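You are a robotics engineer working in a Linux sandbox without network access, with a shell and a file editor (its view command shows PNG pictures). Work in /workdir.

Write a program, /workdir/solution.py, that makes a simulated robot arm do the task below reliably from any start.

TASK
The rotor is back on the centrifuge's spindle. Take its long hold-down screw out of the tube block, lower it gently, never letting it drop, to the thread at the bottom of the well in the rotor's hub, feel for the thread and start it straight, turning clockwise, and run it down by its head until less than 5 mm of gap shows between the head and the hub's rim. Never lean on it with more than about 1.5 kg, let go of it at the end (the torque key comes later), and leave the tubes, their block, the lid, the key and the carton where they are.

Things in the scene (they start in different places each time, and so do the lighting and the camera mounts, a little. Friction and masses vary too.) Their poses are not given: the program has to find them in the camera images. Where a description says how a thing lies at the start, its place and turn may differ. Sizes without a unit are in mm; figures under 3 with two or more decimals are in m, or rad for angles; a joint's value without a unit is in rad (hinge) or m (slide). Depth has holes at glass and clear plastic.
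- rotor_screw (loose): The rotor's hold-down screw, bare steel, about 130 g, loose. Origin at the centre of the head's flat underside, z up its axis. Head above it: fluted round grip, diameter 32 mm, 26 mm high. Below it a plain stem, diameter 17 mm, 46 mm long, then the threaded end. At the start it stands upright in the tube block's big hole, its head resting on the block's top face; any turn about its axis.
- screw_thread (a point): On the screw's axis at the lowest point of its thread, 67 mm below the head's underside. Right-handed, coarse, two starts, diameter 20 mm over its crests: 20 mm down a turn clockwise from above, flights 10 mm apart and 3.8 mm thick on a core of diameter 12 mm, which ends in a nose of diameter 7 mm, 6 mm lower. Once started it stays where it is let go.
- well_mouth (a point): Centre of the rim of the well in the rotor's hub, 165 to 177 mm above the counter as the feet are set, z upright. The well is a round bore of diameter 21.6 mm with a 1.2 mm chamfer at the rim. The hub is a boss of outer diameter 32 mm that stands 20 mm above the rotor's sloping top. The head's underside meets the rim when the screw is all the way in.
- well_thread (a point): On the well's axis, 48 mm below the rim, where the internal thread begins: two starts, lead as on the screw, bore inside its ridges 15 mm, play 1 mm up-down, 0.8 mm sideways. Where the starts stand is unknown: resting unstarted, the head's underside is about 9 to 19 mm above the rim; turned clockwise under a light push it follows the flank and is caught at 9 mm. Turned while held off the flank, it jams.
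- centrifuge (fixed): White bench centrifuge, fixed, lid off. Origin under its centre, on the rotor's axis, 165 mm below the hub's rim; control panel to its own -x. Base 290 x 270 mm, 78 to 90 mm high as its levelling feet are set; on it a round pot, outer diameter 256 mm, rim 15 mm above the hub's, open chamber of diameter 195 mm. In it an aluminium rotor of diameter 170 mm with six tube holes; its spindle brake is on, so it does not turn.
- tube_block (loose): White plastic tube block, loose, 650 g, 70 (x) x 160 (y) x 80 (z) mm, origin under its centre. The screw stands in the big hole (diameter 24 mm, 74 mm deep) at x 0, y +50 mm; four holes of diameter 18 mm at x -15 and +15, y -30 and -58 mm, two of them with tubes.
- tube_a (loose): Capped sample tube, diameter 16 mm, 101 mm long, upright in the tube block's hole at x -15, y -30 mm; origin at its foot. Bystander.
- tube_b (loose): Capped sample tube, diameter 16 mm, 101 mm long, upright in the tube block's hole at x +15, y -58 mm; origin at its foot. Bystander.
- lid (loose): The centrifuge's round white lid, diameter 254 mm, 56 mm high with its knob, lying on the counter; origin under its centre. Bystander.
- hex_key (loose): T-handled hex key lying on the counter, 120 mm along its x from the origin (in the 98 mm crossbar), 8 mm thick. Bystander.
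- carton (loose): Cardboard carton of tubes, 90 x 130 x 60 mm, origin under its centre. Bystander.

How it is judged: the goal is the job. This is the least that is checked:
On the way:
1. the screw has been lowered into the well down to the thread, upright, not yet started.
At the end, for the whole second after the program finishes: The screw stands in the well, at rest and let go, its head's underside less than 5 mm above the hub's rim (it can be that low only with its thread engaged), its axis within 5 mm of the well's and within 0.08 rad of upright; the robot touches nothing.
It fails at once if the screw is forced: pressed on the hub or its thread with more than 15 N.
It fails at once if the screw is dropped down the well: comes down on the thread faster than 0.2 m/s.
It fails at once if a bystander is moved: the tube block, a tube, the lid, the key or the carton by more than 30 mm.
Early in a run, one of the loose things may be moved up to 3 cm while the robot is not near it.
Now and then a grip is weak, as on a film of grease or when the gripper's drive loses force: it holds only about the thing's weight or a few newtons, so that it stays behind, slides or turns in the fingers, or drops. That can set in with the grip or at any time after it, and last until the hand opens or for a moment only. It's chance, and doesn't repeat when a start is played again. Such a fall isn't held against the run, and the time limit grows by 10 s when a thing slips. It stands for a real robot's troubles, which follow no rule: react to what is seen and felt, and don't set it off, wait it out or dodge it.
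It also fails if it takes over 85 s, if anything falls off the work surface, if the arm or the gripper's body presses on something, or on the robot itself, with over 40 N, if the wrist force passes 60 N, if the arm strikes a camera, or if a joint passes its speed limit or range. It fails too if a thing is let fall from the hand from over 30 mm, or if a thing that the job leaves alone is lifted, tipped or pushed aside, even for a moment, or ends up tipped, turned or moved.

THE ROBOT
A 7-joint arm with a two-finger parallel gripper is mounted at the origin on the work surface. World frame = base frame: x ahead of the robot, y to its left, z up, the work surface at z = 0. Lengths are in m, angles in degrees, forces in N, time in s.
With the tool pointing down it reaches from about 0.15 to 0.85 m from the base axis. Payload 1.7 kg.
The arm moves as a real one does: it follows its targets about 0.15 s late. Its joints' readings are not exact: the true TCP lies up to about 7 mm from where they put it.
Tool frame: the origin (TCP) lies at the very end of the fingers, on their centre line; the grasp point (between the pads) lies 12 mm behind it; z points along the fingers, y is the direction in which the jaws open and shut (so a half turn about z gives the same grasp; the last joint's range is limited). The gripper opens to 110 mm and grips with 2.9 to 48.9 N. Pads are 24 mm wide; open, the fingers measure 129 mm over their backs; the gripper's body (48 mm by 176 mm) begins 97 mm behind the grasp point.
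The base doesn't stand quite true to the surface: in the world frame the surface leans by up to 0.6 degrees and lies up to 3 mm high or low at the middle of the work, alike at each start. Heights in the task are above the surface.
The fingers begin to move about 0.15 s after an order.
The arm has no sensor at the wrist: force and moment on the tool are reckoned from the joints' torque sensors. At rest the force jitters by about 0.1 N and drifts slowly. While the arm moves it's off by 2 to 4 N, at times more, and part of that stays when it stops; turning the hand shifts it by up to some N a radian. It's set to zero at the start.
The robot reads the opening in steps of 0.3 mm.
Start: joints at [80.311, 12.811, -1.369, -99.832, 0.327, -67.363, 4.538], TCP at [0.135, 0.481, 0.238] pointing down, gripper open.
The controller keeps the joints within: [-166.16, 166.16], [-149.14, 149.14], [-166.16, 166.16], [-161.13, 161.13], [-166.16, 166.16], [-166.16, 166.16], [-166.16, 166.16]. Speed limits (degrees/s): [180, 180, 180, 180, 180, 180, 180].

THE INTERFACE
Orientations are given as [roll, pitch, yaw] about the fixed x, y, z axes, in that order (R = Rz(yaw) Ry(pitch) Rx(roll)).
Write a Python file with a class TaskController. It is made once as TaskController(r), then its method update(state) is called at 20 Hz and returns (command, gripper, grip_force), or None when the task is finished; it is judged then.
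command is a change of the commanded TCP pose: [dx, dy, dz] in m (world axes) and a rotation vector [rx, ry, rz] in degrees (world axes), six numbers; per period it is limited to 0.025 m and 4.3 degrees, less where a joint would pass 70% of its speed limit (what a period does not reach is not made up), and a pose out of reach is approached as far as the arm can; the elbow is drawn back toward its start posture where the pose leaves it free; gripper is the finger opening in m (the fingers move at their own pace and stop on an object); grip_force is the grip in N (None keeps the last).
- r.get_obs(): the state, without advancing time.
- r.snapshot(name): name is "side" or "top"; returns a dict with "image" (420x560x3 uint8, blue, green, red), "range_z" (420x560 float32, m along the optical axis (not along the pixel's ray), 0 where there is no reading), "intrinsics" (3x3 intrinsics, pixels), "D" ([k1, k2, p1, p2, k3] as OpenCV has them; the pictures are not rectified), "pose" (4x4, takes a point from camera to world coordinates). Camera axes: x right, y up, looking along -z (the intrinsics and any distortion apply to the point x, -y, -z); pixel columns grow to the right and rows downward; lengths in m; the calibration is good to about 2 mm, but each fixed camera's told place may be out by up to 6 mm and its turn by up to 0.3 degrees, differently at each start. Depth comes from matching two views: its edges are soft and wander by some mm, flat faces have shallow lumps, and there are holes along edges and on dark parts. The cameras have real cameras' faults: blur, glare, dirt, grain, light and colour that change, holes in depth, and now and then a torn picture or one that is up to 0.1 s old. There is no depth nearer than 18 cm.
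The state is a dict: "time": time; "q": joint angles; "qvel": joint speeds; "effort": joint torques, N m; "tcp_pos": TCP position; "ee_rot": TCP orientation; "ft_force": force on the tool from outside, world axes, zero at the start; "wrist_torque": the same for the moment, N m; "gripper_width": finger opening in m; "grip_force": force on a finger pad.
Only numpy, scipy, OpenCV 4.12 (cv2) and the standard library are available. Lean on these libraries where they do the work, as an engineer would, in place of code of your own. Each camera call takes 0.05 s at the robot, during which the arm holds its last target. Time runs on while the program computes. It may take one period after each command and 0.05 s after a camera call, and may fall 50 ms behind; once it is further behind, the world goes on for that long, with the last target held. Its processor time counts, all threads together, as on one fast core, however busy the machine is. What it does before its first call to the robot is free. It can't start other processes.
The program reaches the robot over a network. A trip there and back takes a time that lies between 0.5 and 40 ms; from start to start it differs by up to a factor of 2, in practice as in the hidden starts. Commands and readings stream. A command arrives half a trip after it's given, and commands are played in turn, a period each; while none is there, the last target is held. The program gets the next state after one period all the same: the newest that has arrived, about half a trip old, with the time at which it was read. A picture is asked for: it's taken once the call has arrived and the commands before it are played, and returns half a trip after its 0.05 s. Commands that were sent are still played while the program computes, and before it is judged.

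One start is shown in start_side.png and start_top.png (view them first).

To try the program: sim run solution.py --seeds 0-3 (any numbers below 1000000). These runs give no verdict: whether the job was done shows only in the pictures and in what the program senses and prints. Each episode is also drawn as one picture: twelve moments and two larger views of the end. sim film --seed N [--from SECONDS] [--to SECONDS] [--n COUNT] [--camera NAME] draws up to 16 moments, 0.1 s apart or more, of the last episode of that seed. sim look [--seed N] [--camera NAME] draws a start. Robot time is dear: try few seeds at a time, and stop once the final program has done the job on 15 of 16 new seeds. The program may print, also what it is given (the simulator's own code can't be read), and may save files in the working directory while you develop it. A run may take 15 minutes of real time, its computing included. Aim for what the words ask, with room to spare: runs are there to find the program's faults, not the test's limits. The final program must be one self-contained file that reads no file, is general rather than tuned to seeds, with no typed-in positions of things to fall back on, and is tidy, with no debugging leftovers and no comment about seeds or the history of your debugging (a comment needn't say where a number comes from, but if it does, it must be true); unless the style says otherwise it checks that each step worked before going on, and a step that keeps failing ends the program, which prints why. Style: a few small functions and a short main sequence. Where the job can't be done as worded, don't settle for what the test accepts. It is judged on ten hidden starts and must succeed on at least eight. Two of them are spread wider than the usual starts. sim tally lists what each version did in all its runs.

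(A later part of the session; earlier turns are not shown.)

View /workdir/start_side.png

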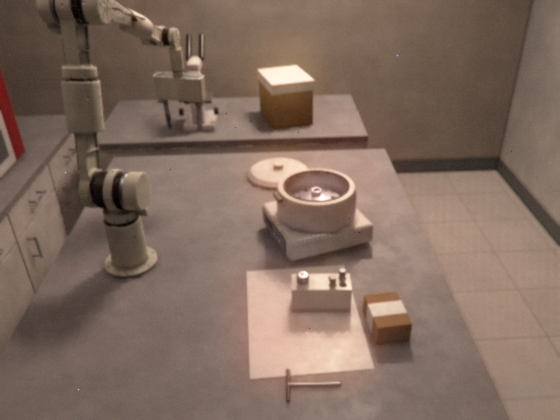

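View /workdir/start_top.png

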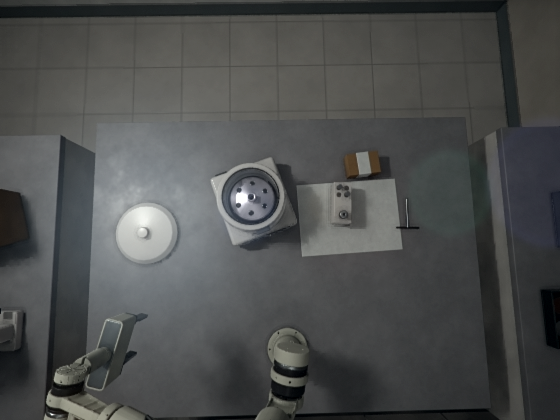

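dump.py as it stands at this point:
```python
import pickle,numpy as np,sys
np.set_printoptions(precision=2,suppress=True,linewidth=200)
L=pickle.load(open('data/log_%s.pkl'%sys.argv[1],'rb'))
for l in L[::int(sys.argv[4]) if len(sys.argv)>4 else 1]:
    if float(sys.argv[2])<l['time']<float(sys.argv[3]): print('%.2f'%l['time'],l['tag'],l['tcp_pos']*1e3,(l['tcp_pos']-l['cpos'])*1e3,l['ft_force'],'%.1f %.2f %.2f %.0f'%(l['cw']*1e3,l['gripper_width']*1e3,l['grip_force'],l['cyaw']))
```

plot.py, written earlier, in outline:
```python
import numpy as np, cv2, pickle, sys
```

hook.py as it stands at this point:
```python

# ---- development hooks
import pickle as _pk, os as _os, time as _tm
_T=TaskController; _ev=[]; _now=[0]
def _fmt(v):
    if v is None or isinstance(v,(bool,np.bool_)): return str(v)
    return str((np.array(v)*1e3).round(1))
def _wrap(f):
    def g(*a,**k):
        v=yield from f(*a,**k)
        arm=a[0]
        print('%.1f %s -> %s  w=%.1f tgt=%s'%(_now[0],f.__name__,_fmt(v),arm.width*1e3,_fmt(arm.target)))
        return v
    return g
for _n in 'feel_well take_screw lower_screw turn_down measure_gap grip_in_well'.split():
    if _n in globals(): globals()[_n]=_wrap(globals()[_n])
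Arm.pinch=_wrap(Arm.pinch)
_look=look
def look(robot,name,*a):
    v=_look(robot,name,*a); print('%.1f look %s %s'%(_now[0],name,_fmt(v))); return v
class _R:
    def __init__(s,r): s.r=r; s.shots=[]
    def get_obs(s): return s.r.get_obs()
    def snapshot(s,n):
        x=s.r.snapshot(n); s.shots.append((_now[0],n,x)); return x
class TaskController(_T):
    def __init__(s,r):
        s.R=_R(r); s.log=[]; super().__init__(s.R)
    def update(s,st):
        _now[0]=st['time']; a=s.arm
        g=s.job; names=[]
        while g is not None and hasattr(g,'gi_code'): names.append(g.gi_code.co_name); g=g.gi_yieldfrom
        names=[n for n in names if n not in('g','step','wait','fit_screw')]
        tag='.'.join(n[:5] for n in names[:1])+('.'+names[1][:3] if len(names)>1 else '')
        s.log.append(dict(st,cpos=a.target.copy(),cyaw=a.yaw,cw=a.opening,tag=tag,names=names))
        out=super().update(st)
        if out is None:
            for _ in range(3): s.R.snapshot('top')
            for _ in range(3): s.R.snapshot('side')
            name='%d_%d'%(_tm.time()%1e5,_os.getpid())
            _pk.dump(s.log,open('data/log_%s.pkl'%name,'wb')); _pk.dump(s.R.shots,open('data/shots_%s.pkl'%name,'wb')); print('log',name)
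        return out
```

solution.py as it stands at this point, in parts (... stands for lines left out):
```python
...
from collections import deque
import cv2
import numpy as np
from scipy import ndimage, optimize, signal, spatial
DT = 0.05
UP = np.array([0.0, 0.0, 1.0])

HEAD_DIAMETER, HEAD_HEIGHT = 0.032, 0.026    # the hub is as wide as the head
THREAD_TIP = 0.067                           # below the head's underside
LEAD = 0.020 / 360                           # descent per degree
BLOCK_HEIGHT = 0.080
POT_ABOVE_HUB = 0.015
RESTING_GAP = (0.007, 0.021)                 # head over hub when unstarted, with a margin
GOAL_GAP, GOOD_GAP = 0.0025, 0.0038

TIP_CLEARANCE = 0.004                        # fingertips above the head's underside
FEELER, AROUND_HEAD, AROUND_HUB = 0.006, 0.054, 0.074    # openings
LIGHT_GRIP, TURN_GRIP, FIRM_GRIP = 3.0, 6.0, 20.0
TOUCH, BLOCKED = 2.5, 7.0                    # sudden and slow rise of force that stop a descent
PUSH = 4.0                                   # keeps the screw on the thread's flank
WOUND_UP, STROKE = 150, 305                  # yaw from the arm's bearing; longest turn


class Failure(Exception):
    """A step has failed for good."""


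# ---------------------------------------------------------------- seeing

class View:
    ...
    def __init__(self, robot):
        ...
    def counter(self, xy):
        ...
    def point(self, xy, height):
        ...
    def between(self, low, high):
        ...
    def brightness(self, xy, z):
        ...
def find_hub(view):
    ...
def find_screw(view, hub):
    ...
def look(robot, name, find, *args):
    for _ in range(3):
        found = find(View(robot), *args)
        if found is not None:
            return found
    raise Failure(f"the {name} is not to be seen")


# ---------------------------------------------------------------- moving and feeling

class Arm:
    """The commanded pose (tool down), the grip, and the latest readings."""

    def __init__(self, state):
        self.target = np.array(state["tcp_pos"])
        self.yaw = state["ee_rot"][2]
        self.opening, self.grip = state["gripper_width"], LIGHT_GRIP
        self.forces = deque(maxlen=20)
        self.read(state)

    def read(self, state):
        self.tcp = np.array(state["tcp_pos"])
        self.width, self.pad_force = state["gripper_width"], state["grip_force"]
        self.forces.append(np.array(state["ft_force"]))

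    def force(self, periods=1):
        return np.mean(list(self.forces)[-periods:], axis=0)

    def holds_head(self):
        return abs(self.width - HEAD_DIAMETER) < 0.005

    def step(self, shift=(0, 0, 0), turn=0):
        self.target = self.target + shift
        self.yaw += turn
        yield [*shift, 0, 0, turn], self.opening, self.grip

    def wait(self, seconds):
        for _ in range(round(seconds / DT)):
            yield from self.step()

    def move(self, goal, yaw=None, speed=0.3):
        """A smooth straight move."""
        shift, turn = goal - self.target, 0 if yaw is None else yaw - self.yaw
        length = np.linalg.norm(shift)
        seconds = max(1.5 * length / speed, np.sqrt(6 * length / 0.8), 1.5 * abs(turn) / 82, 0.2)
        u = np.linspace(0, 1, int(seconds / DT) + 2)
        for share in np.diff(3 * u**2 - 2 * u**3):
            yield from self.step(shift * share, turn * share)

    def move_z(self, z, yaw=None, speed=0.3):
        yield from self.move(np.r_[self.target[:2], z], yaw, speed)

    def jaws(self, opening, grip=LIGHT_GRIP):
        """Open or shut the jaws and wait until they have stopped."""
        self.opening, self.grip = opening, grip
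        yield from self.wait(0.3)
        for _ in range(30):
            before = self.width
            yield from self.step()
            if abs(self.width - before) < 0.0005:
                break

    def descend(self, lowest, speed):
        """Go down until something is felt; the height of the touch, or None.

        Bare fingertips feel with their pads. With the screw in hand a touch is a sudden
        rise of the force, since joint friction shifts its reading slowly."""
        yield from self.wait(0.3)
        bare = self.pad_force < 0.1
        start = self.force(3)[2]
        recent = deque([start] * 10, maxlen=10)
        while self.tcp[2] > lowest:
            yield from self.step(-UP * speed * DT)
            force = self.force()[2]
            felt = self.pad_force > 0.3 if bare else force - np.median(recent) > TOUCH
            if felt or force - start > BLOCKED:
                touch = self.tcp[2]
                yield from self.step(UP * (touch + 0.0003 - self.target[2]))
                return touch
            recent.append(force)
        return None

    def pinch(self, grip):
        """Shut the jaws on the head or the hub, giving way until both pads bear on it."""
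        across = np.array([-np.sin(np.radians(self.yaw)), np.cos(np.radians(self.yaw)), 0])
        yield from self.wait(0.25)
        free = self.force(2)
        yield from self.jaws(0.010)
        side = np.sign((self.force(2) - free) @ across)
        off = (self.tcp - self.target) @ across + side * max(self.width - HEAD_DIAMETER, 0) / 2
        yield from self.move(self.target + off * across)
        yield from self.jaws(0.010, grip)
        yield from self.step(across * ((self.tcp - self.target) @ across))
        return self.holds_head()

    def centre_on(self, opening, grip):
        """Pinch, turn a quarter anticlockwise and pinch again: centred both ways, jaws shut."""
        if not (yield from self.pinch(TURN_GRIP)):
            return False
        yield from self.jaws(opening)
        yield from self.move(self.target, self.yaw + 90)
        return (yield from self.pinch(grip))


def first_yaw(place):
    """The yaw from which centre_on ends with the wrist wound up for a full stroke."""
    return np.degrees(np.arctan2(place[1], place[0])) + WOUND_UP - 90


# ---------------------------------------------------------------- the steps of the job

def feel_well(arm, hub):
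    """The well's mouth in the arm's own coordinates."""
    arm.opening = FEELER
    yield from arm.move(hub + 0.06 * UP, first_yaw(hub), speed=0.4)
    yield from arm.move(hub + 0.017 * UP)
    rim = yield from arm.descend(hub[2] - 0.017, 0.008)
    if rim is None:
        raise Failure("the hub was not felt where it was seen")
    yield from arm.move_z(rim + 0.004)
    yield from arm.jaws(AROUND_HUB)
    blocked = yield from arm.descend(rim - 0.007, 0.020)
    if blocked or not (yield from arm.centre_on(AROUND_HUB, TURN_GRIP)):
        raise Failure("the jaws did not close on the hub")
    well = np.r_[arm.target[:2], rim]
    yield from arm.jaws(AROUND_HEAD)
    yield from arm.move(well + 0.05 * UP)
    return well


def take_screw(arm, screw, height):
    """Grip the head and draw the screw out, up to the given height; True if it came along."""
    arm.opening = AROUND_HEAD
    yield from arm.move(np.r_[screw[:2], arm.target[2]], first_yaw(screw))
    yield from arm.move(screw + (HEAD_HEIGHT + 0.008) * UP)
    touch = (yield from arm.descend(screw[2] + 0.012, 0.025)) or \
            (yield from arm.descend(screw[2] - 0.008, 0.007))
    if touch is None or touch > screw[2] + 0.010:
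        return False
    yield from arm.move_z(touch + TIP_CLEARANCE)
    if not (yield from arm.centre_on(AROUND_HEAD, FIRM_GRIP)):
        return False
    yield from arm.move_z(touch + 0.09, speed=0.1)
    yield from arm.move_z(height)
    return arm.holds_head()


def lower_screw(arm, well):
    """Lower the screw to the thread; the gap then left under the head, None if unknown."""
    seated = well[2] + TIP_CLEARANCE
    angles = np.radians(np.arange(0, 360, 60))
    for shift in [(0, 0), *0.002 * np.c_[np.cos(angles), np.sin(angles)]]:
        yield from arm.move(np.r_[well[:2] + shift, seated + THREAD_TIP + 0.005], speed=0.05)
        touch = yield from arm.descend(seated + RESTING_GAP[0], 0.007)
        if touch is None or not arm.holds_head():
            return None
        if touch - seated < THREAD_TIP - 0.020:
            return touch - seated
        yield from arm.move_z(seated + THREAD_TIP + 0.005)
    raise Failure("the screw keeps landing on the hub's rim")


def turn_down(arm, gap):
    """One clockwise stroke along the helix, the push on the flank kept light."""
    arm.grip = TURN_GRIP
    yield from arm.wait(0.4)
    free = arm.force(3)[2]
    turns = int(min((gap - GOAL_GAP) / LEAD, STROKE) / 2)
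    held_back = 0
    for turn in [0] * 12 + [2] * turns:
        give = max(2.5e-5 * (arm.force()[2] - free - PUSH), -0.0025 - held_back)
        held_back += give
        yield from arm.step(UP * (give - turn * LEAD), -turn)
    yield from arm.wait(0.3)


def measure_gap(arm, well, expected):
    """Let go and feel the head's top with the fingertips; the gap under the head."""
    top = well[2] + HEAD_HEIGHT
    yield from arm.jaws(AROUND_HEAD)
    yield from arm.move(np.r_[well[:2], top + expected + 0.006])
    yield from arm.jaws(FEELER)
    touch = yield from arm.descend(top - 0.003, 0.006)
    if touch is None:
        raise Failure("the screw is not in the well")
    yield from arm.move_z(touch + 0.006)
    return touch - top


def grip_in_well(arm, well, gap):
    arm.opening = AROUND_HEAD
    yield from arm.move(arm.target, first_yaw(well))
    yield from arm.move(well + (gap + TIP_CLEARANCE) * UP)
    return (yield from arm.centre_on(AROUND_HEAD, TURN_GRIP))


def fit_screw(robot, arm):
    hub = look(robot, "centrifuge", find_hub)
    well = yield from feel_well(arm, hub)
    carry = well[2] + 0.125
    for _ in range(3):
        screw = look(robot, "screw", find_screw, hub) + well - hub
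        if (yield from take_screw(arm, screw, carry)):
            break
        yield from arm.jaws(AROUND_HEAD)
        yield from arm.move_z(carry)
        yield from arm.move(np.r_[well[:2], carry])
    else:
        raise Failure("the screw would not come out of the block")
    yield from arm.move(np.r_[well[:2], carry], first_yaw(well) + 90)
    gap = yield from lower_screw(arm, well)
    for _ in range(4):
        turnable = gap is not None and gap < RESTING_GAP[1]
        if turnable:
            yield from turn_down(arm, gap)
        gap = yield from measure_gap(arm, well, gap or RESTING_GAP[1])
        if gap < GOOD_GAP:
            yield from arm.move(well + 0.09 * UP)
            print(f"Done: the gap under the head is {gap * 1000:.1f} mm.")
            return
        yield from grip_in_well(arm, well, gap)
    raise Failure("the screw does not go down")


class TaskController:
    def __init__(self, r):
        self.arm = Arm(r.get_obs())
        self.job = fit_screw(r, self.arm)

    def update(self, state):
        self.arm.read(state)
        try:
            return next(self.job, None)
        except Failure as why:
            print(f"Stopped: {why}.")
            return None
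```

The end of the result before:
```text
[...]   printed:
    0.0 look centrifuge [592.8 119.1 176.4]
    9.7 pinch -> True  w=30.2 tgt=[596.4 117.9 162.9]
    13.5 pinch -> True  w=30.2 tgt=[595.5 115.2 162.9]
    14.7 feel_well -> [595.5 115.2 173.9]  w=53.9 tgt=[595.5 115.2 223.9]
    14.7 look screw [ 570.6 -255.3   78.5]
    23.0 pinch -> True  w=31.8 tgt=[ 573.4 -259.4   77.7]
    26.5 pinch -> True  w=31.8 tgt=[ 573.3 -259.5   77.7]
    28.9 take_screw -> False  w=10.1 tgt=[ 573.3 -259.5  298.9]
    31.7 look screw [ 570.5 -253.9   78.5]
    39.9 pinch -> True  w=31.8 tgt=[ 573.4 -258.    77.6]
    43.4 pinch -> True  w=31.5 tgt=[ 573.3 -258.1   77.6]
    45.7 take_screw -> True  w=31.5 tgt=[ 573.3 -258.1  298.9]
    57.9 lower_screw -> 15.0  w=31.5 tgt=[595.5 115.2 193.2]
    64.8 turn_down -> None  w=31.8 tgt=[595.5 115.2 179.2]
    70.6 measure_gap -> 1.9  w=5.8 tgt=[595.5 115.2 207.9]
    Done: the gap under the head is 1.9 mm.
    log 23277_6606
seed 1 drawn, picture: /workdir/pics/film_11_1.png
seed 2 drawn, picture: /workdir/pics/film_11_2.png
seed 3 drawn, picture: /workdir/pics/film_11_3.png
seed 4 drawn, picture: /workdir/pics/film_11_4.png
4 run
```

```bash
cd /workdir; python3 dump.py 23277_6606 25.6 28.2; cat > turns.py <<'E'
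import pickle,numpy as np,sys,cv2
from plot import plot
for n in sys.argv[1:]:
    L=pickle.load(open('data/log_%s.pkl'%n,'rb'))
    i=[k for k,l in enumerate(L) if l['tag'].startswith('turn')]
    f0=np.mean([l['ft_force'][2] for l in L[i[0]-14:i[0]-4]])
    print(n,'base %.1f'%f0,'touch',np.round([l['ft_force'][2]-f0 for l in L[i[0]-4:i[0]+9]],1))
    T=L[i[0]+8:i[-1]+12:8]
    print('  F  ',np.round([l['ft_force'][2]-f0 for l in T],1))
    print('  lag',np.round([(l['tcp_pos']-l['cpos'])[2]*1e3 for l in T],1))
    print('  dev',np.round([(l['tcp_pos'][2]-L[i[0]]['tcp_pos'][2]+(L[i[0]]['cyaw']-L[max(L.index(l) if 0 else [id(x) for x in L].index(id(l))-4,0)]['cyaw'])*0.02/360)*1e3 for l in T],1))
E
python3 -c "
import numpy as np,sys,runpy; np.set_printoptions(linewidth=200,suppress=True); sys.argv=['x','23104_5406','23254_6601','23250_6607','23252_6604','23277_6606']; runpy.run_path('turns.py')"; python3 plot.py 23254_6601 28 56
```

View /workdir/pics/plot.png

```text
25.63 take_.cen [ 573.35 -259.49   78.75] [-0.08 -0.12  1.08] [ 3.31 -0.75 -0.6 ] 10.0 53.30 0.00 126
25.68 take_.cen [ 573.35 -259.38   78.64] [-0.07 -0.01  0.98] [ 3.4  -0.65 -0.48] 10.0 48.42 0.00 126
25.73 take_.cen [ 573.28 -259.34   78.46] [-0.14  0.03  0.79] [ 3.39 -0.7  -0.45] 10.0 41.60 0.00 126
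25.78 take_.cen [ 573.21 -259.27   78.37] [-0.21  0.1   0.7 ] [ 3.37 -0.69 -0.25] 10.0 33.80 0.00 126
25.83 take_.cen [ 573.17 -259.22   78.28] [-0.25  0.15  0.61] [ 3.14 -0.52  0.86] 10.0 31.85 3.00 126
25.88 take_.cen [ 573.18 -259.27   78.28] [-0.25  0.1   0.62] [ 2.78 -0.5   1.11] 10.0 31.85 3.00 126
25.93 take_.cen [ 573.16 -259.27   78.25] [-0.25  0.11  0.58] [ 2.46 -0.35  1.62] 10.0 31.85 3.00 126
25.98 take_.cen [ 573.21 -259.3    78.29] [-0.17  0.1   0.62] [ 2.98 -0.87  0.24] 10.0 31.85 3.00 126
26.03 take_.cen [ 573.3  -259.4    78.11] [-0.05  0.02  0.44] [ 2.9  -0.7   0.22] 10.0 31.85 3.00 126
26.08 take_.cen [ 573.29 -259.46   77.98] [-0.03 -0.01  0.31] [ 3.06 -0.61  0.39] 10.0 31.85 3.00 126
26.13 take_.cen [ 573.32 -259.51   77.99] [ 0.01 -0.06  0.32] [ 3.02 -0.62  0.31] 10.0 31.85 3.00 126
26.18 take_.cen [ 573.28 -259.51   77.95] [-0.03 -0.06  0.28] [ 3.12 -0.69  0.35] 10.0 31.85 6.95 126
26.23 take_.cen [ 573.27 -259.49   77.93] [-0.03 -0.04  0.26] [ 3.14 -0.56  0.27] 10.0 31.85 6.95 126
26.28 take_.cen [ 573.3  -259.5    77.98] [-0.01 -0.05  0.31] [ 3.1  -0.67  0.17] 10.0 31.85 6.96 126
26.33 take_.cen [ 573.3  -259.5    77.98] [-0.01 -0.05  0.32] [ 3.05 -0.74  0.09] 10.0 31.85 6.96 126
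26.38 take_.cen [ 573.28 -259.48   77.94] [-0.03 -0.03  0.27] [ 3.06 -0.7  -0.04] 10.0 31.85 6.96 126
26.43 take_.cen [ 573.3  -259.54   77.97] [-0.01 -0.09  0.31] [ 2.99 -0.76 -0.04] 10.0 31.85 6.96 126
26.48 take_.cen [ 573.3  -259.5    77.97] [-0.01 -0.05  0.31] [ 2.99 -0.77 -0.05] 10.0 31.85 6.96 126
26.53 take_.cen [ 573.29 -259.47   77.95] [ 0.01 -0.    0.28] [ 2.96 -0.82 -0.12] 10.0 31.85 6.96 126
26.58 take_.mov [ 573.29 -259.46   77.95] [ 0.01  0.02 -0.09] [ 3.04 -0.79 -0.15] 10.0 31.85 6.96 126
26.63 take_.mov [ 573.26 -259.53   77.99] [-0.02 -0.06 -1.12] [ 3.   -0.87 -0.41] 10.0 31.85 6.96 126
26.68 take_.mov [ 573.35 -259.43   77.99] [ 0.07  0.04 -2.85] [ 2.97 -0.55 -0.88] 10.0 31.85 6.96 126
26.73 take_.mov [ 573.49 -259.36   78.24] [ 0.2   0.11 -4.91] [ 2.78 -0.49 -0.76] 10.0 31.85 6.96 126
26.78 take_.mov [ 573.57 -259.26   78.7 ] [ 0.29  0.21 -7.28] [ 3.2  -0.46 -1.09] 10.0 31.85 6.96 126
26.83 take_.mov [ 573.41 -259.09   79.7 ] [ 0.13  0.38 -9.6 ] [ 3.26 -0.06 -1.59] 10.0 31.85 6.96 126
26.88 take_.mov [ 573.3  -258.95   81.56] [  0.02   0.52 -11.45] [ 3.06  0.21 -1.74] 10.0 31.85 6.96 126
26.93 take_.mov [ 573.29 -259.     84.27] [  0.01   0.47 -12.82] [ 3.11  0.27 -2.13] 10.0 31.85 6.96 126
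26.98 take_.mov [ 573.33 -259.09   87.64] [  0.05   0.38 -13.8 ] [ 2.82 -0.03 -1.88] 10.0 31.52 6.96 126
27.03 take_.mov [ 573.39 -259.2    91.54] [  0.11   0.27 -14.51] [ 2.84  0.16 -1.67] 10.0 31.52 6.95 126
27.08 take_.mov [ 573.43 -259.33   95.74] [  0.15   0.14 -15.08] [ 3.11  0.3  -0.87] 10.0 31.20 6.93 126
27.13 take_.mov [ 573.54 -259.41  100.24] [  0.26   0.06 -15.47] [ 3.44  0.62 -0.87] 10.0 22.10 0.00 126
27.18 take_.mov [ 573.62 -259.47  104.94] [  0.34  -0.   -15.72] [3.95 0.21 0.16] 10.0 14.30 0.00 126
27.23 take_.mov [ 573.65 -259.5   109.77] [  0.37  -0.03 -15.85] [3.64 0.16 0.57] 10.0 11.38 0.00 126
27.28 take_.mov [ 573.62 -259.56  114.64] [  0.34  -0.09 -15.87] [ 3.59 -0.27  0.38] 10.0 10.40 0.00 126
27.33 take_.mov [ 573.55 -259.59  119.52] [  0.27  -0.12 -15.77] [3.93 0.08 0.61] 10.0 10.07 0.00 126
27.38 take_.mov [ 573.55 -259.59  124.42] [  0.27  -0.12 -15.47] [4.13 0.12 0.88] 10.0 10.07 0.00 126
27.43 take_.mov [ 573.55 -259.57  129.28] [  0.27  -0.09 -14.97] [4.06 0.05 0.53] 10.0 10.07 0.00 126
27.48 take_.mov [ 573.52 -259.58  134.03] [  0.24  -0.11 -14.29] [ 3.31 -0.59 -0.48] 10.0 10.07 0.00 126
27.53 take_.mov [ 573.55 -259.54  138.59] [  0.27  -0.07 -13.46] [ 3.86 -0.46 -0.01] 10.0 10.07 0.00 126
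27.58 take_.mov [ 573.57 -259.52  143.03] [  0.29  -0.05 -12.31] [ 3.53 -0.59 -0.02] 10.0 10.07 0.00 126
27.63 take_.mov [ 573.54 -259.55  147.12] [  0.26  -0.08 -11.07] [ 3.35 -0.44 -0.31] 10.0 10.07 0.00 126
27.68 take_.mov [ 573.52 -259.55  150.9 ] [ 0.24 -0.08 -9.6 ] [ 3.8  -0.78  0.09] 10.0 10.07 0.00 126
27.73 take_.mov [ 573.53 -259.55  154.27] [ 0.25 -0.08 -7.95] [ 3.91 -1.22 -0.77] 10.0 10.07 0.00 126
27.78 take_.mov [ 573.54 -259.53  157.22] [ 0.26 -0.06 -6.08] [ 3.35 -0.87 -0.64] 10.0 10.07 0.00 126
27.83 take_.mov [ 573.52 -259.48  159.64] [ 0.23 -0.01 -4.03] [ 3.78 -0.87 -0.46] 10.0 10.07 0.00 126
27.88 take_.mov [ 573.51 -259.53  161.53] [ 0.23 -0.06 -3.03] [ 3.44 -0.9  -0.48] 10.0 10.07 0.00 126
27.93 take_.mov [ 573.51 -259.49  162.8 ] [ 0.23 -0.02 -4.31] [ 3.12 -0.97 -0.15] 10.0 10.07 0.00 126
27.98 take_.mov [ 573.41 -259.46  163.67] [ 0.13  0.01 -7.48] [ 3.14 -1.   -0.59] 10.0 10.07 0.00 126
28.03 take_.mov [ 573.1  -259.32  164.75] [ -0.18   0.15 -11.77] [ 3.16 -1.53 -1.11] 10.0 10.07 0.00 126
28.08 take_.mov [ 572.87 -259.27  166.81] [ -0.42   0.2  -16.21] [ 2.6  -1.27 -1.62] 10.0 10.07 0.00 126
28.13 take_.mov [ 572.78 -259.2   170.27] [ -0.5    0.27 -20.21] [ 2.68 -1.06 -1.95] 10.0 10.07 0.00 126
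28.18 take_.mov [ 572.86 -259.24  175.12] [ -0.42   0.23 -23.61] [ 3.26 -1.34 -2.24] 10.0 10.07 0.00 126
23104_5406 base -0.4 touch [0.1 1.2 2.9 3.2 2.2 2.  2.  1.7 1.4 1.3 1.3 1.  0.5]
  F   [ 0.5  0.3  0.6  2.1  1.1  0.6  1.5  0.7  0.6  0.4  0.5  1.5  1.1 -0.1  0.1  2.   1.3  1.3  0.6]
  lag [-0.5  0.7  2.   1.7  1.6  1.5  1.5  1.5  1.5  1.5  1.4  1.4  1.3  1.3  1.3  1.4  1.5  0.7  0.4]
  dev [-0.   0.2  0.1 -0.7 -0.8 -0.8 -0.9 -0.9 -0.9 -0.9 -1.  -1.  -1.  -1.1 -1.1 -1.  -0.8 -1.2 -1.5]
23254_6601 base -0.2 touch [0.6 2.3 3.  3.4 1.8 1.6 1.5 1.3 1.2 1.2 0.9 0.8 0.8]
  F   [ 0.8  0.8  1.5  1.   1.   1.2  0.3  1.8 -0.3  0.8  1.4  0.7 -0.2  0.7  2.3  1.1  1. ]
  lag [-0.6  0.6  2.   2.3  2.   1.9  1.9  1.9  1.9  1.8  1.8  1.8  1.8  1.7  1.9  1.6  0.4]
  dev [ 0.1  0.5  0.6  0.3 -0.1 -0.2 -0.2 -0.3 -0.3 -0.3 -0.3 -0.4 -0.4 -0.5 -0.3 -0.1 -1.3]
23250_6607 base -1.1 touch [0.3 2.2 3.5 4.9 4.  4.5 4.3 4.2 3.9 3.1 2.4 2.1 1.6]
  F   [1.6 0.5 6.1 9.3 7.3 6.2 7.3 6.2 5.9 6.6 7.2 6.3 7.1 5.9 5.8 6.2 7.3 6.7 6.1 7.  1.2]
  lag [-0.2  0.9  2.1  2.1  1.7  1.7  1.7  1.6  1.7  1.6  1.4  1.5  1.7  1.7  1.7  1.6  1.6  1.5  1.5  1.2 -0.4]
  dev [ 0.1  0.2 -0.1  0.2  0.3  0.2  0.2  0.2  0.1 -0.   0.   0.2  0.4  0.4  0.4  0.3  0.3  0.3  0.3  0.3 -1.2]
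23252_6604 base -0.6 touch [-0.   2.   3.3  5.1  4.2  4.8  4.7  4.3  4.5  3.7  3.2  2.6  2.2]
  F   [ 2.2  1.2  6.   6.7  6.6  6.5  8.2  6.9  7.5  7.   7.4  6.9  6.7  6.7  7.2  4.6 -0.3]
  lag [-0.3  0.9  2.2  2.3  2.4  2.3  2.1  2.1  2.   2.   2.1  2.1  2.2  2.2  2.2  1.6 -0.1]
  dev [ 0.1  0.2 -0.1  0.1 -0.1 -0.1 -0.2 -0.2 -0.1  0.1  0.1  0.   0.   0.  -0.1 -0.2 -1.8]
23277_6606 base -0.6 touch [0.2 1.3 2.9 3.9 4.5 4.4 4.4 4.5 4.5 3.9 3.2 2.8 2.5]
  F   [2.5 1.6 6.6 7.3 6.7 7.9 7.1 6.8 7.9 8.  8.4 8.  7.7 7.9 7.9 6.8 7.6 1.1]
  lag [-0.2  1.   2.   2.1  2.3  2.2  2.   2.1  2.1  2.   2.   1.9  1.8  1.8  1.9  1.9  1.4 -0.6]
  dev [ 0.1  0.2 -0.1  0.   0.1 -0.  -0.1 -0.2 -0.1  0.   0.1  0.2  0.3  0.3  0.3  0.3  0.2 -1.7]
```

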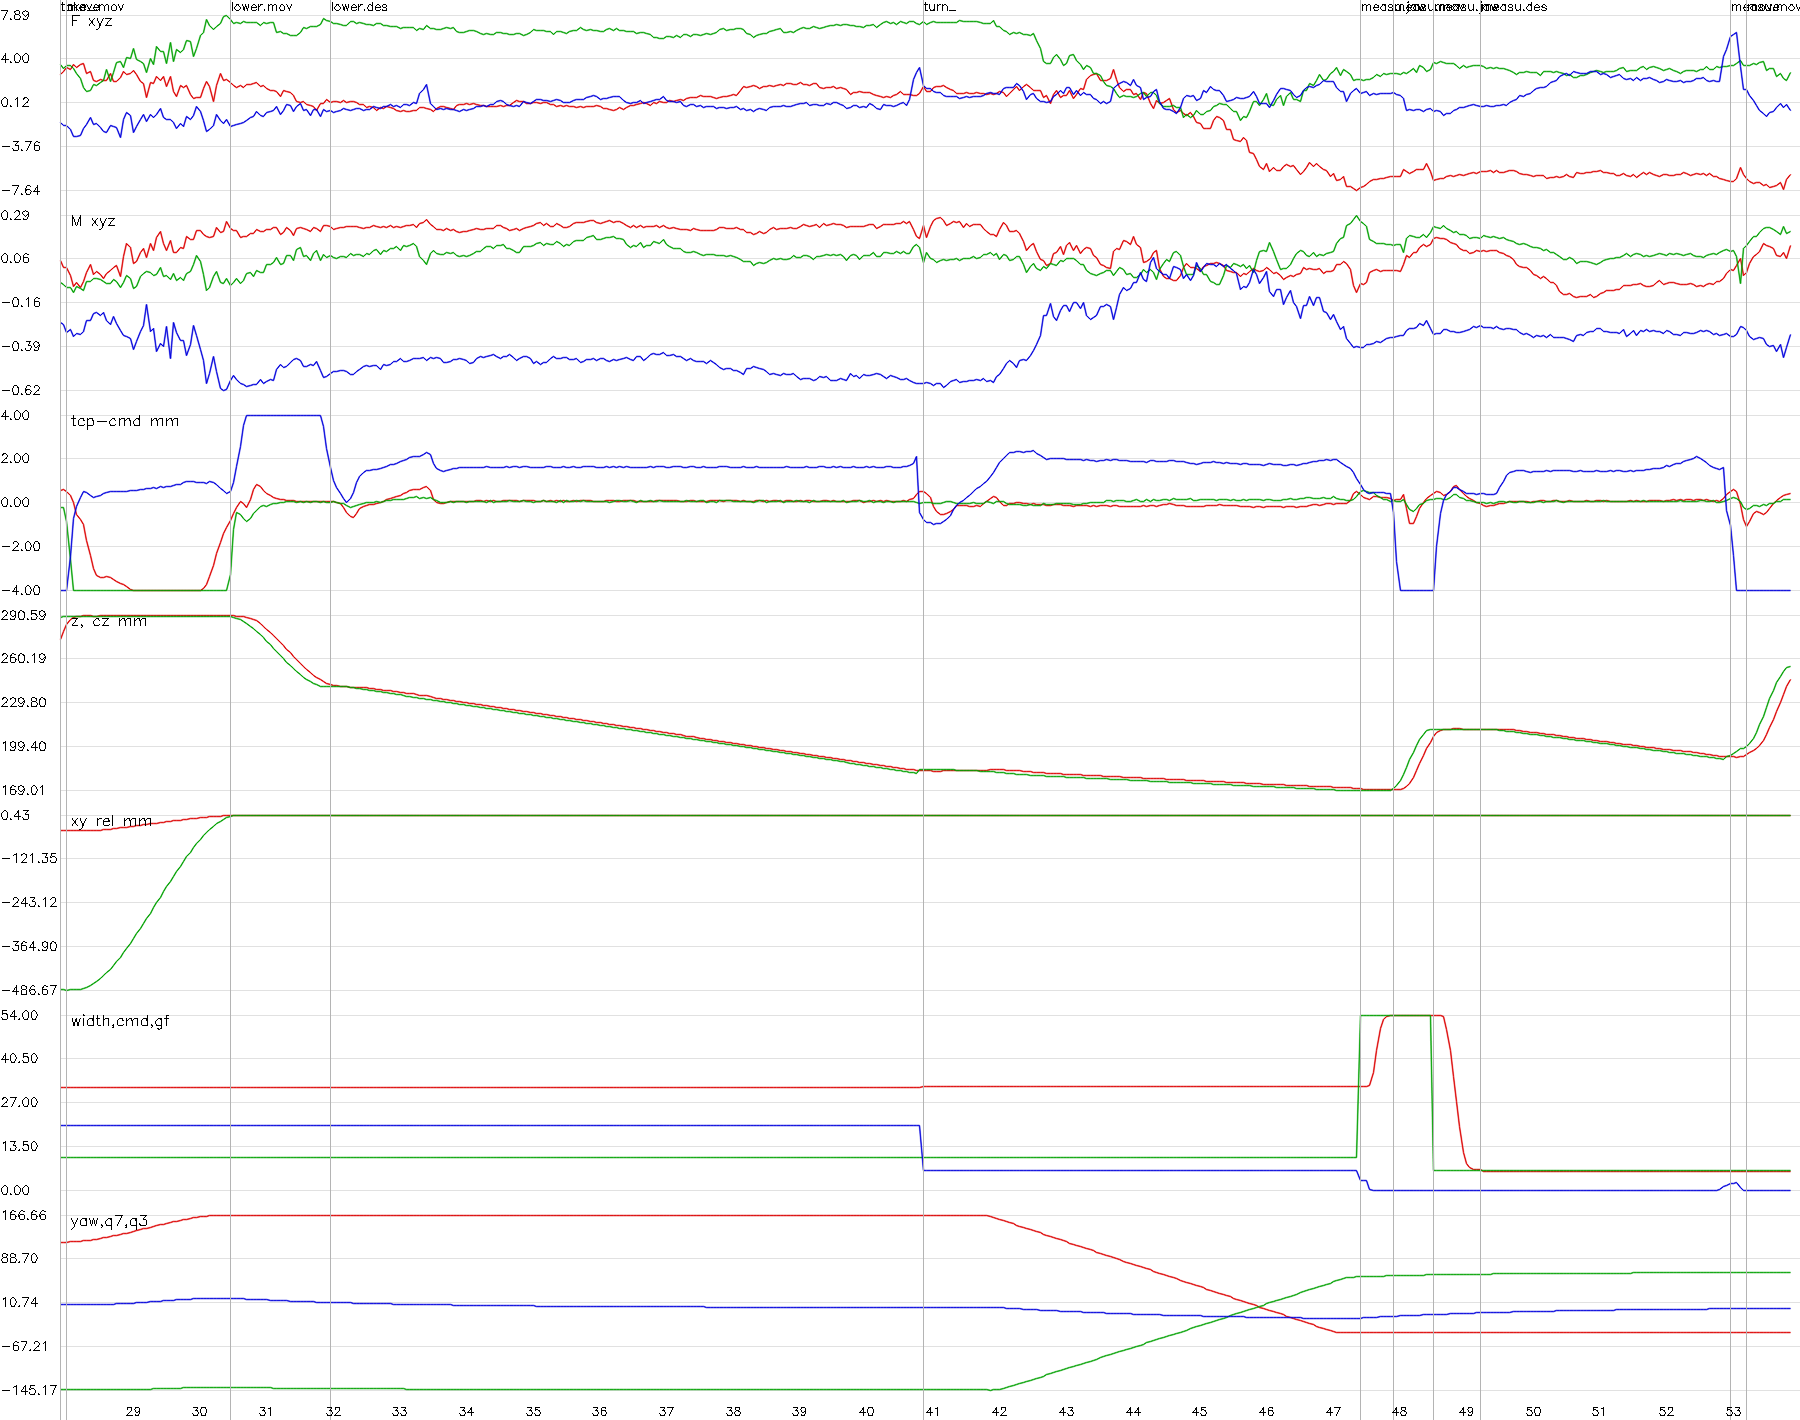

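```bash
cd /workdir; cat > stats.py <<'E'
import pickle,numpy as np,sys,cv2,glob,os
import solution as S
np.set_printoptions(precision=1,linewidth=200,suppress=True)
class R:
    def __init__(s,l): s.l=iter(l)
    def snapshot(s,n): return next(s.l)
for n in sys.argv[1:]:
    L=pickle.load(open('data/log_%s.pkl'%n,'rb')); sh=[x for t,k,x in pickle.load(open('data/shots_%s.pkl'%n,'rb')) if k=='top']
    V0,V1,V2=S.View(R(sh[:3])),S.View(R(sh[3:6])),S.View(R(sh[-3:]))
    hub=S.find_hub(V0); s0=S.find_screw(V0,hub); s1=S.find_screw(V1,hub)
    # block shift: align the rectified image of the tubes' end
    pts=V1.between(0.074,0.115); pts=pts[np.linalg.norm(pts-s1[:2],axis=1)<0.145]; pts=pts[np.linalg.norm(pts-hub[:2],axis=1)>0.2]
    d=pts.mean(0)-s1[:2]; c=s1[:2]+d/np.linalg.norm(d)*0.094
    g=np.dstack(np.mgrid[-32:33,-32:33])*0.001
    a,b=(V.brightness(c+g,s1[2]).astype(np.float32) for V in (V1,V2))
    try: W=cv2.findTransformECC(a,b,np.eye(2,3,dtype=np.float32),cv2.MOTION_EUCLIDEAN)[1]; sft=W@[32,32,1]-32; ang=np.degrees(W[1,0])
    except Exception as e: sft=np.array([np.nan]*2); ang=np.nan
    F=np.array([l['ft_force'][2] for l in L]); low=[k for k,l in enumerate(L) if l['names'][:1]==['lower_screw'] and 'descend' in l['names']]
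    rise=np.array([F[k]-np.median(F[k-10:k]) for k in low]) if low else np.zeros(30); z=np.array([L[k]['tcp_pos'][2] for k in low])
    hold=[l['grip_force'] for l in L if l['names'][:1]==['lower_screw']]
    print(n,'screw moved',(s1-s0)[:2]*1e3,'block shift',sft,'%.1f deg'%ang,'| entry rise %.1f bore rise %.1f'%(rise[:45].max(),rise[45:-4].max() if len(rise)>50 else 0),'pad %.1f..%.1f'%(min(hold or [0]),max(hold or [0])))
    i=[k for k,l in enumerate(L) if l['tag'].startswith('turn')]
    if i and low:
        f0=np.median(F[low[-14]:low[-4]]); print('    touch peak %.1f  turn F'%(F[low[-1]-2:low[-1]+8].max()-f0),(F[i][::12]-f0),'max %.1f'%(F[i].max()-f0), 'q7 %.0f..%.0f'%(min(l['q'][6] for l in L),max(l['q'][6] for l in L)))
E
python3 stats.py 23104_5406 23254_6601 23250_6607 23252_6604 23277_6606
```

```text
23104_5406 screw moved [-0.1  0. ] block shift [0. 0.] -0.1 deg | entry rise 0.5 bore rise 0.9 pad 15.7..15.7
    touch peak 3.3  turn F [2.2 0.2 0.6 1.1 0.6 1.3 0.7 0.2 1.5 0.7 0.1 1.1 1.3] max 2.4 q7 -145..92
23254_6601 screw moved [ 0.2 -0.1] block shift [0.1 0.1] -0.2 deg | entry rise 1.8 bore rise 0.5 pad 20.0..20.0
    touch peak 3.4  turn F [ 1.8  0.7  1.5  0.4  1.2  2.1 -0.3  1.3  0.6  1.5  2.3] max 2.4 q7 -145..64
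23250_6607 screw moved [0.  0.2] block shift [-0.3 -0.1] -0.2 deg | entry rise 0.6 bore rise 0.6 pad 20.0..20.0
    touch peak 4.9  turn F [4.  0.7 6.1 8.8 6.1 7.2 5.9 7.2 6.3 6.4 5.8 7.  6.7 7.1] max 9.2 q7 -145..126
23252_6604 screw moved [-0.1  0.1] block shift [ 0.  -0.1] 0.0 deg | entry rise 0.6 bore rise 0.6 pad 20.0..20.0
    touch peak 5.1  turn F [4.2 1.3 6.  5.9 6.5 7.9 7.4 7.1 6.8 7.  7.2] max 8.8 q7 -146..58
23277_6606 screw moved [0.1 0.3] block shift [-0.  0.] 0.1 deg | entry rise 0.5 bore rise 0.7 pad 20.0..20.0
    touch peak 4.5  turn F [4.5 1.7 6.6 6.5 7.9 6.1 7.9 7.8 8.  7.4 7.9 7.7] max 9.1 q7 -145..78
```

```bash
cd /workdir; cp solution.py v1.py; python3 - <<'E'
s=open('solution.py').read()
a=s.index('RESTING_GAP ='); b=s.index('class Failure')
s=s[:a]+'''LOW_REST, HIGH_REST = 0.007, 0.021           # gap under the unstarted head, with a margin
GOAL_GAP, GOOD_GAP = 0.003, 0.004

TIP_CLEARANCE = 0.004                        # fingertips above the head's underside
CARRY = 0.125                                # fingertips above the hub's rim
FEELER, AROUND_HEAD, AROUND_HUB = 0.006, 0.054, 0.082    # openings
LIGHT_GRIP, TURN_GRIP, FIRM_GRIP = 3.0, 5.0, 20.0        # TURN_GRIP slips before it overtightens
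TOUCH, GUIDED, BLOCKED = 2.0, 4.5, 7.0       # rises of force that stop a descent
PUSH = 4.0                                   # keeps the screw on the thread's flank
WOUND_UP, STROKE = 150, 305                  # yaw from the arm's bearing; longest turn


'''+s[b:]
a=s.index('def look('); b=s.index('# ---------------------------------------------------------------- moving')
s=s[:a]+'''def look(robot, find, *args):
    for _ in range(3):
        found = find(View(robot), *args)
        if found is not None:
            return found
    return None


'''+s[b:]
a=s.index('class Arm:')
s=s[:a]+'''class Arm:
    """The commanded pose (tool down), the grip, and the latest readings."""

    def __init__(self, state):
        self.target = np.array(state["tcp_pos"])
        self.yaw = state["ee_rot"][2]
        self.opening, self.grip = state["gripper_width"], LIGHT_GRIP
        self.unloaded = 0.0                  # upward force read in the last free descent
        self.grip_failed = False             # the firm grip has given way since it was taken
        self.read(state)

    def read(self, state):
        self.tcp, self.force = np.array(state["tcp_pos"]), np.array(state["ft_force"])
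        self.width, self.pad_force = state["gripper_width"], state["grip_force"]
        self.grip_failed |= self.grip == FIRM_GRIP and self.pad_force < 0.6 * FIRM_GRIP

    def holds_head(self):
        return abs(self.width - HEAD_DIAMETER) < 0.005

    def step(self, shift=(0, 0, 0), turn=0):
        self.target = self.target + shift
        self.yaw += turn
        yield [*shift, 0, 0, turn], self.opening, self.grip

    def wait(self, seconds):
        for _ in range(round(seconds / DT)):
            yield from self.step()

    def move(self, goal, yaw=None, speed=0.35):
        """A smooth straight move."""
        shift, turn = goal - self.target, 0 if yaw is None else yaw - self.yaw
        length = np.linalg.norm(shift)
        seconds = max(1.5 * length / speed, np.sqrt(6 * length / 0.8), 1.5 * abs(turn) / 82, 0.2)
        u = np.linspace(0, 1, int(seconds / DT) + 2)
        for share in np.diff(3 * u**2 - 2 * u**3):
            yield from self.step(shift * share, turn * share)

    def move_z(self, z, yaw=None, speed=0.35):
        yield from self.move(np.r_[self.target[:2], z], yaw, speed)

    def jaws(self, opening, grip=LIGHT_GRIP):
        """Open or shut the jaws and wait until they have stopped."""
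        self.opening, self.grip = opening, grip
        yield from self.wait(0.25)
        for _ in range(15):
            before = self.width
            yield from self.wait(0.1)
            if abs(self.width - before) < 0.001:
                break

    def descend(self, lowest, speed, rise=TOUCH):
        """Go down until something is felt; the height of the touch, or None.

        Bare fingertips feel with their pads. With the screw in hand a touch is a sudden
        rise of the force, since joint friction shifts its reading slowly."""
        yield from self.wait(0.3)
        bare, start = self.pad_force < 0.1, self.force[2]
        recent = deque([start] * 12, maxlen=12)
        while self.tcp[2] > lowest:
            yield from self.step(-UP * speed * DT)
            self.unloaded = np.median(recent)
            felt = self.pad_force > 0.3 if bare else self.force[2] - self.unloaded > rise
            if felt or self.force[2] - start > BLOCKED:
                touch = self.tcp[2]
                yield from self.step(UP * (touch - 0.0003 - self.target[2]))    # undo the lag
                return touch
            recent.append(self.force[2])
        return None

    def pinch(self, grip):
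        """Shut the jaws on the head or the hub, giving way until both pads bear on it."""
        across = np.array([-np.sin(np.radians(self.yaw)), np.cos(np.radians(self.yaw)), 0])
        yield from self.wait(0.25)
        free = self.force
        yield from self.jaws(FEELER)
        side = np.sign((self.force - free) @ across)
        off = (self.tcp - self.target) @ across + side * max(self.width - HEAD_DIAMETER, 0) / 2
        yield from self.move(self.target + off * across)
        yield from self.jaws(FEELER, grip)
        yield from self.step(across * ((self.tcp - self.target) @ across))

    def centre_on(self, opening, grip):
        """Pinch, turn a quarter anticlockwise and pinch again; True if the jaws hold."""
        yield from self.pinch(TURN_GRIP)
        yield from self.jaws(opening)
        yield from self.move(self.target, self.yaw + 90)
        yield from self.pinch(grip)
        return self.holds_head()


def wound_up(place):
    """The yaw at a place that leaves the last joint a full clockwise stroke."""
    return np.degrees(np.arctan2(place[1], place[0])) + WOUND_UP


# ---------------------------------------------------------------- the steps of the job

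def feel_well(arm, hub):
    """The well's mouth in the arm's own coordinates."""
    arm.opening = FEELER
    yield from arm.move(hub + 0.06 * UP, wound_up(hub) - 90)
    yield from arm.move(hub + 0.018 * UP)
    rim = yield from arm.descend(hub[2] - 0.018, 0.008)
    if rim is None:
        raise Failure("the hub was not felt where it was seen")
    yield from arm.move_z(rim + 0.004)
    yield from arm.jaws(AROUND_HUB)
    blocked = yield from arm.descend(rim - 0.007, 0.020)
    if blocked or not (yield from arm.centre_on(AROUND_HUB, TURN_GRIP)):
        raise Failure("the jaws did not close on the hub")
    well = np.r_[arm.target[:2], rim]
    yield from arm.jaws(AROUND_HEAD)
    yield from arm.move(well + 0.05 * UP)
    return well


def grip_in_block(arm, screw):
    """Feel the block's top and grip the head just above it; True if the grip is sound."""
    arm.opening = AROUND_HEAD
    yield from arm.move(np.r_[screw[:2], arm.target[2]], wound_up(screw) - 90)
    yield from arm.move(screw + (HEAD_HEIGHT + 0.008) * UP)
    if (yield from arm.descend(screw[2] + 0.012, 0.025)):
        return False
    block = yield from arm.descend(screw[2] - 0.010, 0.007)
    if block is None:
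        return False
    yield from arm.move_z(block + TIP_CLEARANCE)
    if not (yield from arm.centre_on(AROUND_HEAD, FIRM_GRIP)):
        return False
    for _ in range(3):
        if arm.pad_force > 0.9 * FIRM_GRIP:
            arm.grip_failed = False
            return True
        yield from arm.jaws(AROUND_HEAD)
        yield from arm.pinch(FIRM_GRIP)
    return False


def fetch_screw(robot, arm, hub, well):
    """Bring the screw over the well, going back for it as long as it is seen in the block."""
    for _ in range(4):
        seen = look(robot, find_screw, hub)
        if seen is None:
            raise Failure("the screw is neither in the hand nor to be seen in the block")
        if not (yield from grip_in_block(arm, seen + well - hub)):
            yield from arm.jaws(AROUND_HEAD)
        yield from arm.move_z(well[2] + CARRY, speed=0.15)
        yield from arm.move(well + CARRY * UP, wound_up(well))
        if arm.holds_head():
            return
    raise Failure("the screw will not stay in the hand")


def enter_well(arm, well):
    """Get the thread's tip past the hub's rim; True if it went in without a search."""
    level = well[2] + TIP_CLEARANCE + THREAD_TIP
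    angles = np.radians(np.arange(0, 360, 60))
    for shift in [np.zeros(2), *0.002 * np.c_[np.cos(angles), np.sin(angles)]]:
        hover = level + (HEAD_HEIGHT if arm.grip_failed else 0.005)    # it may hang lower
        yield from arm.move(np.r_[well[:2] + shift, hover], speed=0.08)
        if not (yield from arm.descend(level - 0.006, 0.006, GUIDED)):
            return not shift.any()
        yield from arm.move_z(hover)
    raise Failure("the screw keeps landing on the hub's rim")


def lower_screw(arm, well):
    """Lower the screw onto the thread; the gap under its head, None if the hand can't tell."""
    centred = yield from enter_well(arm, well)
    for _ in range(3):
        touch = yield from arm.descend(well[2] + 0.002, 0.008)
        if touch is None or not arm.holds_head():
            return None
        gap = touch - TIP_CLEARANCE - well[2]
        if gap < HIGH_REST:
            return gap if centred and gap > LOW_REST and not arm.grip_failed else None
        yield from arm.move_z(touch + 0.002)     # too high for the thread: feel again
    return None


def turn_down(arm, gap):
    """One clockwise stroke along the helix, the push on the flank kept light."""
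    arm.grip = TURN_GRIP
    pace, held_back = 2.0, 0.0
    periods = round(min((gap - GOAL_GAP) / LEAD, STROKE) / pace)
    for turn in [0] * 10 + [pace] * periods:
        give = max(2.5e-5 * (arm.force[2] - arm.unloaded - PUSH), -0.002 - held_back)
        held_back += give
        yield from arm.step(UP * (give - turn * LEAD), -turn)
    yield from arm.wait(0.3)


def measure_gap(arm, well, at_most):
    """Let go and feel the head's top with the fingertips; the gap under the head."""
    top = well[2] + HEAD_HEIGHT
    yield from arm.jaws(AROUND_HEAD)
    yield from arm.move(np.r_[well[:2], top + at_most + 0.004])
    yield from arm.jaws(FEELER)
    touch = yield from arm.descend(top - 0.003, 0.006)
    if touch is None:
        raise Failure("the screw is not in the well")
    yield from arm.move_z(touch + 0.006)
    return touch - top


def grip_in_well(arm, well, gap):
    arm.opening = AROUND_HEAD
    yield from arm.move(arm.target, wound_up(well) - 90)
    yield from arm.jaws(AROUND_HEAD)
    height = well[2] + gap + TIP_CLEARANCE
    blocked = yield from arm.descend(height + 0.005, 0.020)
    yield from arm.move_z(height)
    if blocked or not (yield from arm.centre_on(AROUND_HEAD, TURN_GRIP)):
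        raise Failure("the head can't be gripped in the well")


def run_down(arm, well, gap):
    """Turn, measure and grip afresh until the head is down; the gap that is left."""
    for _ in range(4):
        if gap is not None:
            yield from turn_down(arm, gap)
        gap = yield from measure_gap(arm, well, gap or HIGH_REST)
        if gap < GOOD_GAP:
            return gap
        yield from grip_in_well(arm, well, gap)
    raise Failure("the screw does not go down")


def fit_screw(robot, arm):
    hub = look(robot, find_hub)
    if hub is None:
        raise Failure("the centrifuge is not to be seen")
    well = yield from feel_well(arm, hub)
    yield from fetch_screw(robot, arm, hub, well)
    gap = yield from lower_screw(arm, well)
    gap = yield from run_down(arm, well, gap)
    yield from arm.move(well + CARRY * UP)
    print(f"Done: the gap under the head is {gap * 1000:.1f} mm.")


class TaskController:
    def __init__(self, r):
        self.arm = Arm(r.get_obs())
        self.job = fit_screw(r, self.arm)

    def update(self, state):
        self.arm.read(state)
        try:
            return next(self.job, None)
        except Failure as why:
            print(f"Stopped: {why}.")
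            return None
'''
open('solution.py','w').write(s)
h=open('hook.py').read()
h=h.replace("'feel_well take_screw lower_screw turn_down measure_gap grip_in_well'","'feel_well grip_in_block enter_well lower_screw turn_down measure_gap grip_in_well'")
h=h.replace("Arm.pinch=_wrap(Arm.pinch)\n","")
h=h.replace("w=%.1f tgt=%s'%(_now[0],f.__name__,_fmt(v),arm.width*1e3,","w=%.1f pad=%.1f gf=%s tgt=%s'%(_now[0],f.__name__,_fmt(v),arm.width*1e3,arm.pad_force,arm.grip_failed,")
h=h.replace("(_now[0],name,_fmt(v))","(_now[0],name.__name__,_fmt(v))").replace("'wait','fit_screw')","'wait','fit_screw','run_down')")
open('hook.py','w').write(h)
E
cat solution.py hook.py > dev.py; sim run dev.py --seeds 5-8 | tee out.txt; python3 stats.py $(grep -o 'log [0-9_]*' out.txt | cut -c5-)
```

```text
seed 5: ran (55.52 s, 0.05 s of it while the program computed)
  peaks (forces smoothed over 0.04 s; joint_speed as a share of its limit): {'wrist_N': 11.92, 'joint_speed': 0.42}
  printed:
    0.0 look find_hub [584.8 155.2 171.6]
    15.6 feel_well -> [584.7 150.8 168.7]  w=53.9 pad=0.0 gf=False tgt=[584.7 150.8 218.7]
    15.6 look find_screw [ 409.7 -342.2   76.8]
    27.9 grip_in_block -> True  w=31.5 pad=20.0 gf=False tgt=[ 409.6 -346.7   77.5]
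    35.8 enter_well -> True  w=31.5 pad=20.0 gf=False tgt=[584.7 150.8 231.8]
    42.2 lower_screw -> 13.2  w=31.5 pad=20.0 gf=False tgt=[584.7 150.8 185.6]
    47.6 turn_down -> None  w=31.8 pad=5.0 gf=False tgt=[584.7 150.8 174.9]
    52.8 measure_gap -> 2.5  w=5.8 pad=0.0 gf=False tgt=[584.7 150.8 203.2]
    Done: the gap under the head is 2.5 mm.
    log 23644_11798
seed 6: ran (56.79 s, 0.05 s of it while the program computed)
  peaks (forces smoothed over 0.04 s; joint_speed as a share of its limit): {'wrist_N': 11.39, 'joint_speed': 0.42}
  printed:
    0.0 look find_hub [561.7  98.4 168.2]
    15.6 feel_well -> [562.9  95.2 166.7]  w=53.9 pad=0.0 gf=False tgt=[562.9  95.2 216.7]
    15.6 look find_screw [ 487.1 -138.9   78.1]
    27.3 grip_in_block -> True  w=31.5 pad=20.0 gf=False tgt=[ 488.3 -142.    79.7]
    34.2 enter_well -> True  w=31.5 pad=20.0 gf=False tgt=[562.9  95.2 230.1]
    39.8 lower_screw -> 19.5  w=31.5 pad=20.0 gf=False tgt=[562.9  95.2 189.9]
    48.0 turn_down -> None  w=31.8 pad=5.0 gf=False tgt=[562.9  95.2 174.1]
    54.1 measure_gap -> 3.4  w=5.8 pad=0.0 gf=False tgt=[562.9  95.2 202.1]
    Done: the gap under the head is 3.4 mm.
    log 23640_11799
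seed 7: ran (56.33 s)
  peaks (forces smoothed over 0.04 s; joint_speed as a share of its limit): {'wrist_N': 12.1, 'joint_speed': 0.42}
  printed:
    0.0 look find_hub [568.5 164.5 175. ]
    15.5 feel_well -> [570.4 161.5 172.1]  w=53.9 pad=0.0 gf=False tgt=[570.4 161.5 222.1]
    15.5 look find_screw [ 473.3 -276.    78. ]
    27.7 grip_in_block -> True  w=31.5 pad=20.0 gf=False tgt=[ 474.2 -279.7   78.1]
    35.2 enter_well -> True  w=31.5 pad=20.0 gf=False tgt=[570.4 161.5 235.2]
    41.2 lower_screw -> 16.1  w=31.5 pad=20.0 gf=False tgt=[570.4 161.5 191.9]
    47.9 turn_down -> None  w=31.8 pad=5.0 gf=False tgt=[570.4 161.5 178.5]
    53.6 measure_gap -> 2.6  w=5.8 pad=0.0 gf=False tgt=[570.4 161.5 206.7]
    Done: the gap under the head is 2.6 mm.
    log 23643_11801
seed 8: ran (57.28 s)
  peaks (forces smoothed over 0.04 s; joint_speed as a share of its limit): {'wrist_N': 12.12, 'joint_speed': 0.42}
  printed:
    0.0 look find_hub [548.1 174.7 170.2]
    15.4 feel_well -> [546.7 172.5 166.8]  w=53.9 pad=0.0 gf=False tgt=[546.7 172.5 216.8]
    15.4 look find_screw [ 543.2 -261.1   78.7]
    27.6 grip_in_block -> True  w=31.5 pad=20.0 gf=False tgt=[ 541.9 -263.4   77.8]
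    35.0 enter_well -> True  w=31.5 pad=20.0 gf=False tgt=[546.7 172.5 230.2]
    40.7 lower_screw -> 18.6  w=31.5 pad=20.0 gf=False tgt=[546.7 172.5 189.1]
    48.5 turn_down -> None  w=31.8 pad=5.0 gf=False tgt=[546.7 172.5 173.7]
    54.6 measure_gap -> 2.7  w=5.8 pad=0.0 gf=False tgt=[546.7 172.5 201.5]
    Done: the gap under the head is 2.7 mm.
    log 23641_11797
seed 5 drawn, picture: /workdir/pics/film_15_5.png
seed 6 drawn, picture: /workdir/pics/film_15_6.png
seed 7 drawn, picture: /workdir/pics/film_15_7.png
seed 8 drawn, picture: /workdir/pics/film_15_8.png
4 run
23644_11798 screw moved [0.2 0.2] block shift [ 0.2 -0.1] 0.2 deg | entry rise 0.6 bore rise 0.6 pad 20.0..20.0
    touch peak 4.0  turn F [4.  2.3 3.5 4.2 5.2 4.9 4.4 3.9 4.4] max 5.3 q7 -145..38
23640_11799 screw moved [-0.3 -0.1] block shift [-0.1 -0.1] 0.0 deg | entry rise 0.9 bore rise 0.5 pad 20.0..20.0
    touch peak 4.0  turn F [3.5 2.4 4.3 5.4 5.  4.1 4.5 3.4 4.8 4.5 3.3 3.4 3.2 5.1] max 6.7 q7 -145..150
23643_11801 screw moved [-0.2  0.4] block shift [-0.1  0. ] 0.1 deg | entry rise 0.4 bore rise 0.6 pad 20.0..20.0
    touch peak 4.9  turn F [4.  1.4 2.8 4.5 1.7 5.6 3.7 4.6 4.  3.4 5.2 4.6] max 6.0 q7 -145..90
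23641_11797 screw moved [0.1 0. ] block shift [0.  0.1] -0.1 deg | entry rise 0.4 bore rise 0.8 pad 20.0..20.0
    touch peak 3.5  turn F [3.1 2.5 5.1 4.3 5.3 4.3 3.6 4.5 2.6 3.6 5.1 3.3 4.8] max 6.0 q7 -145..134
```

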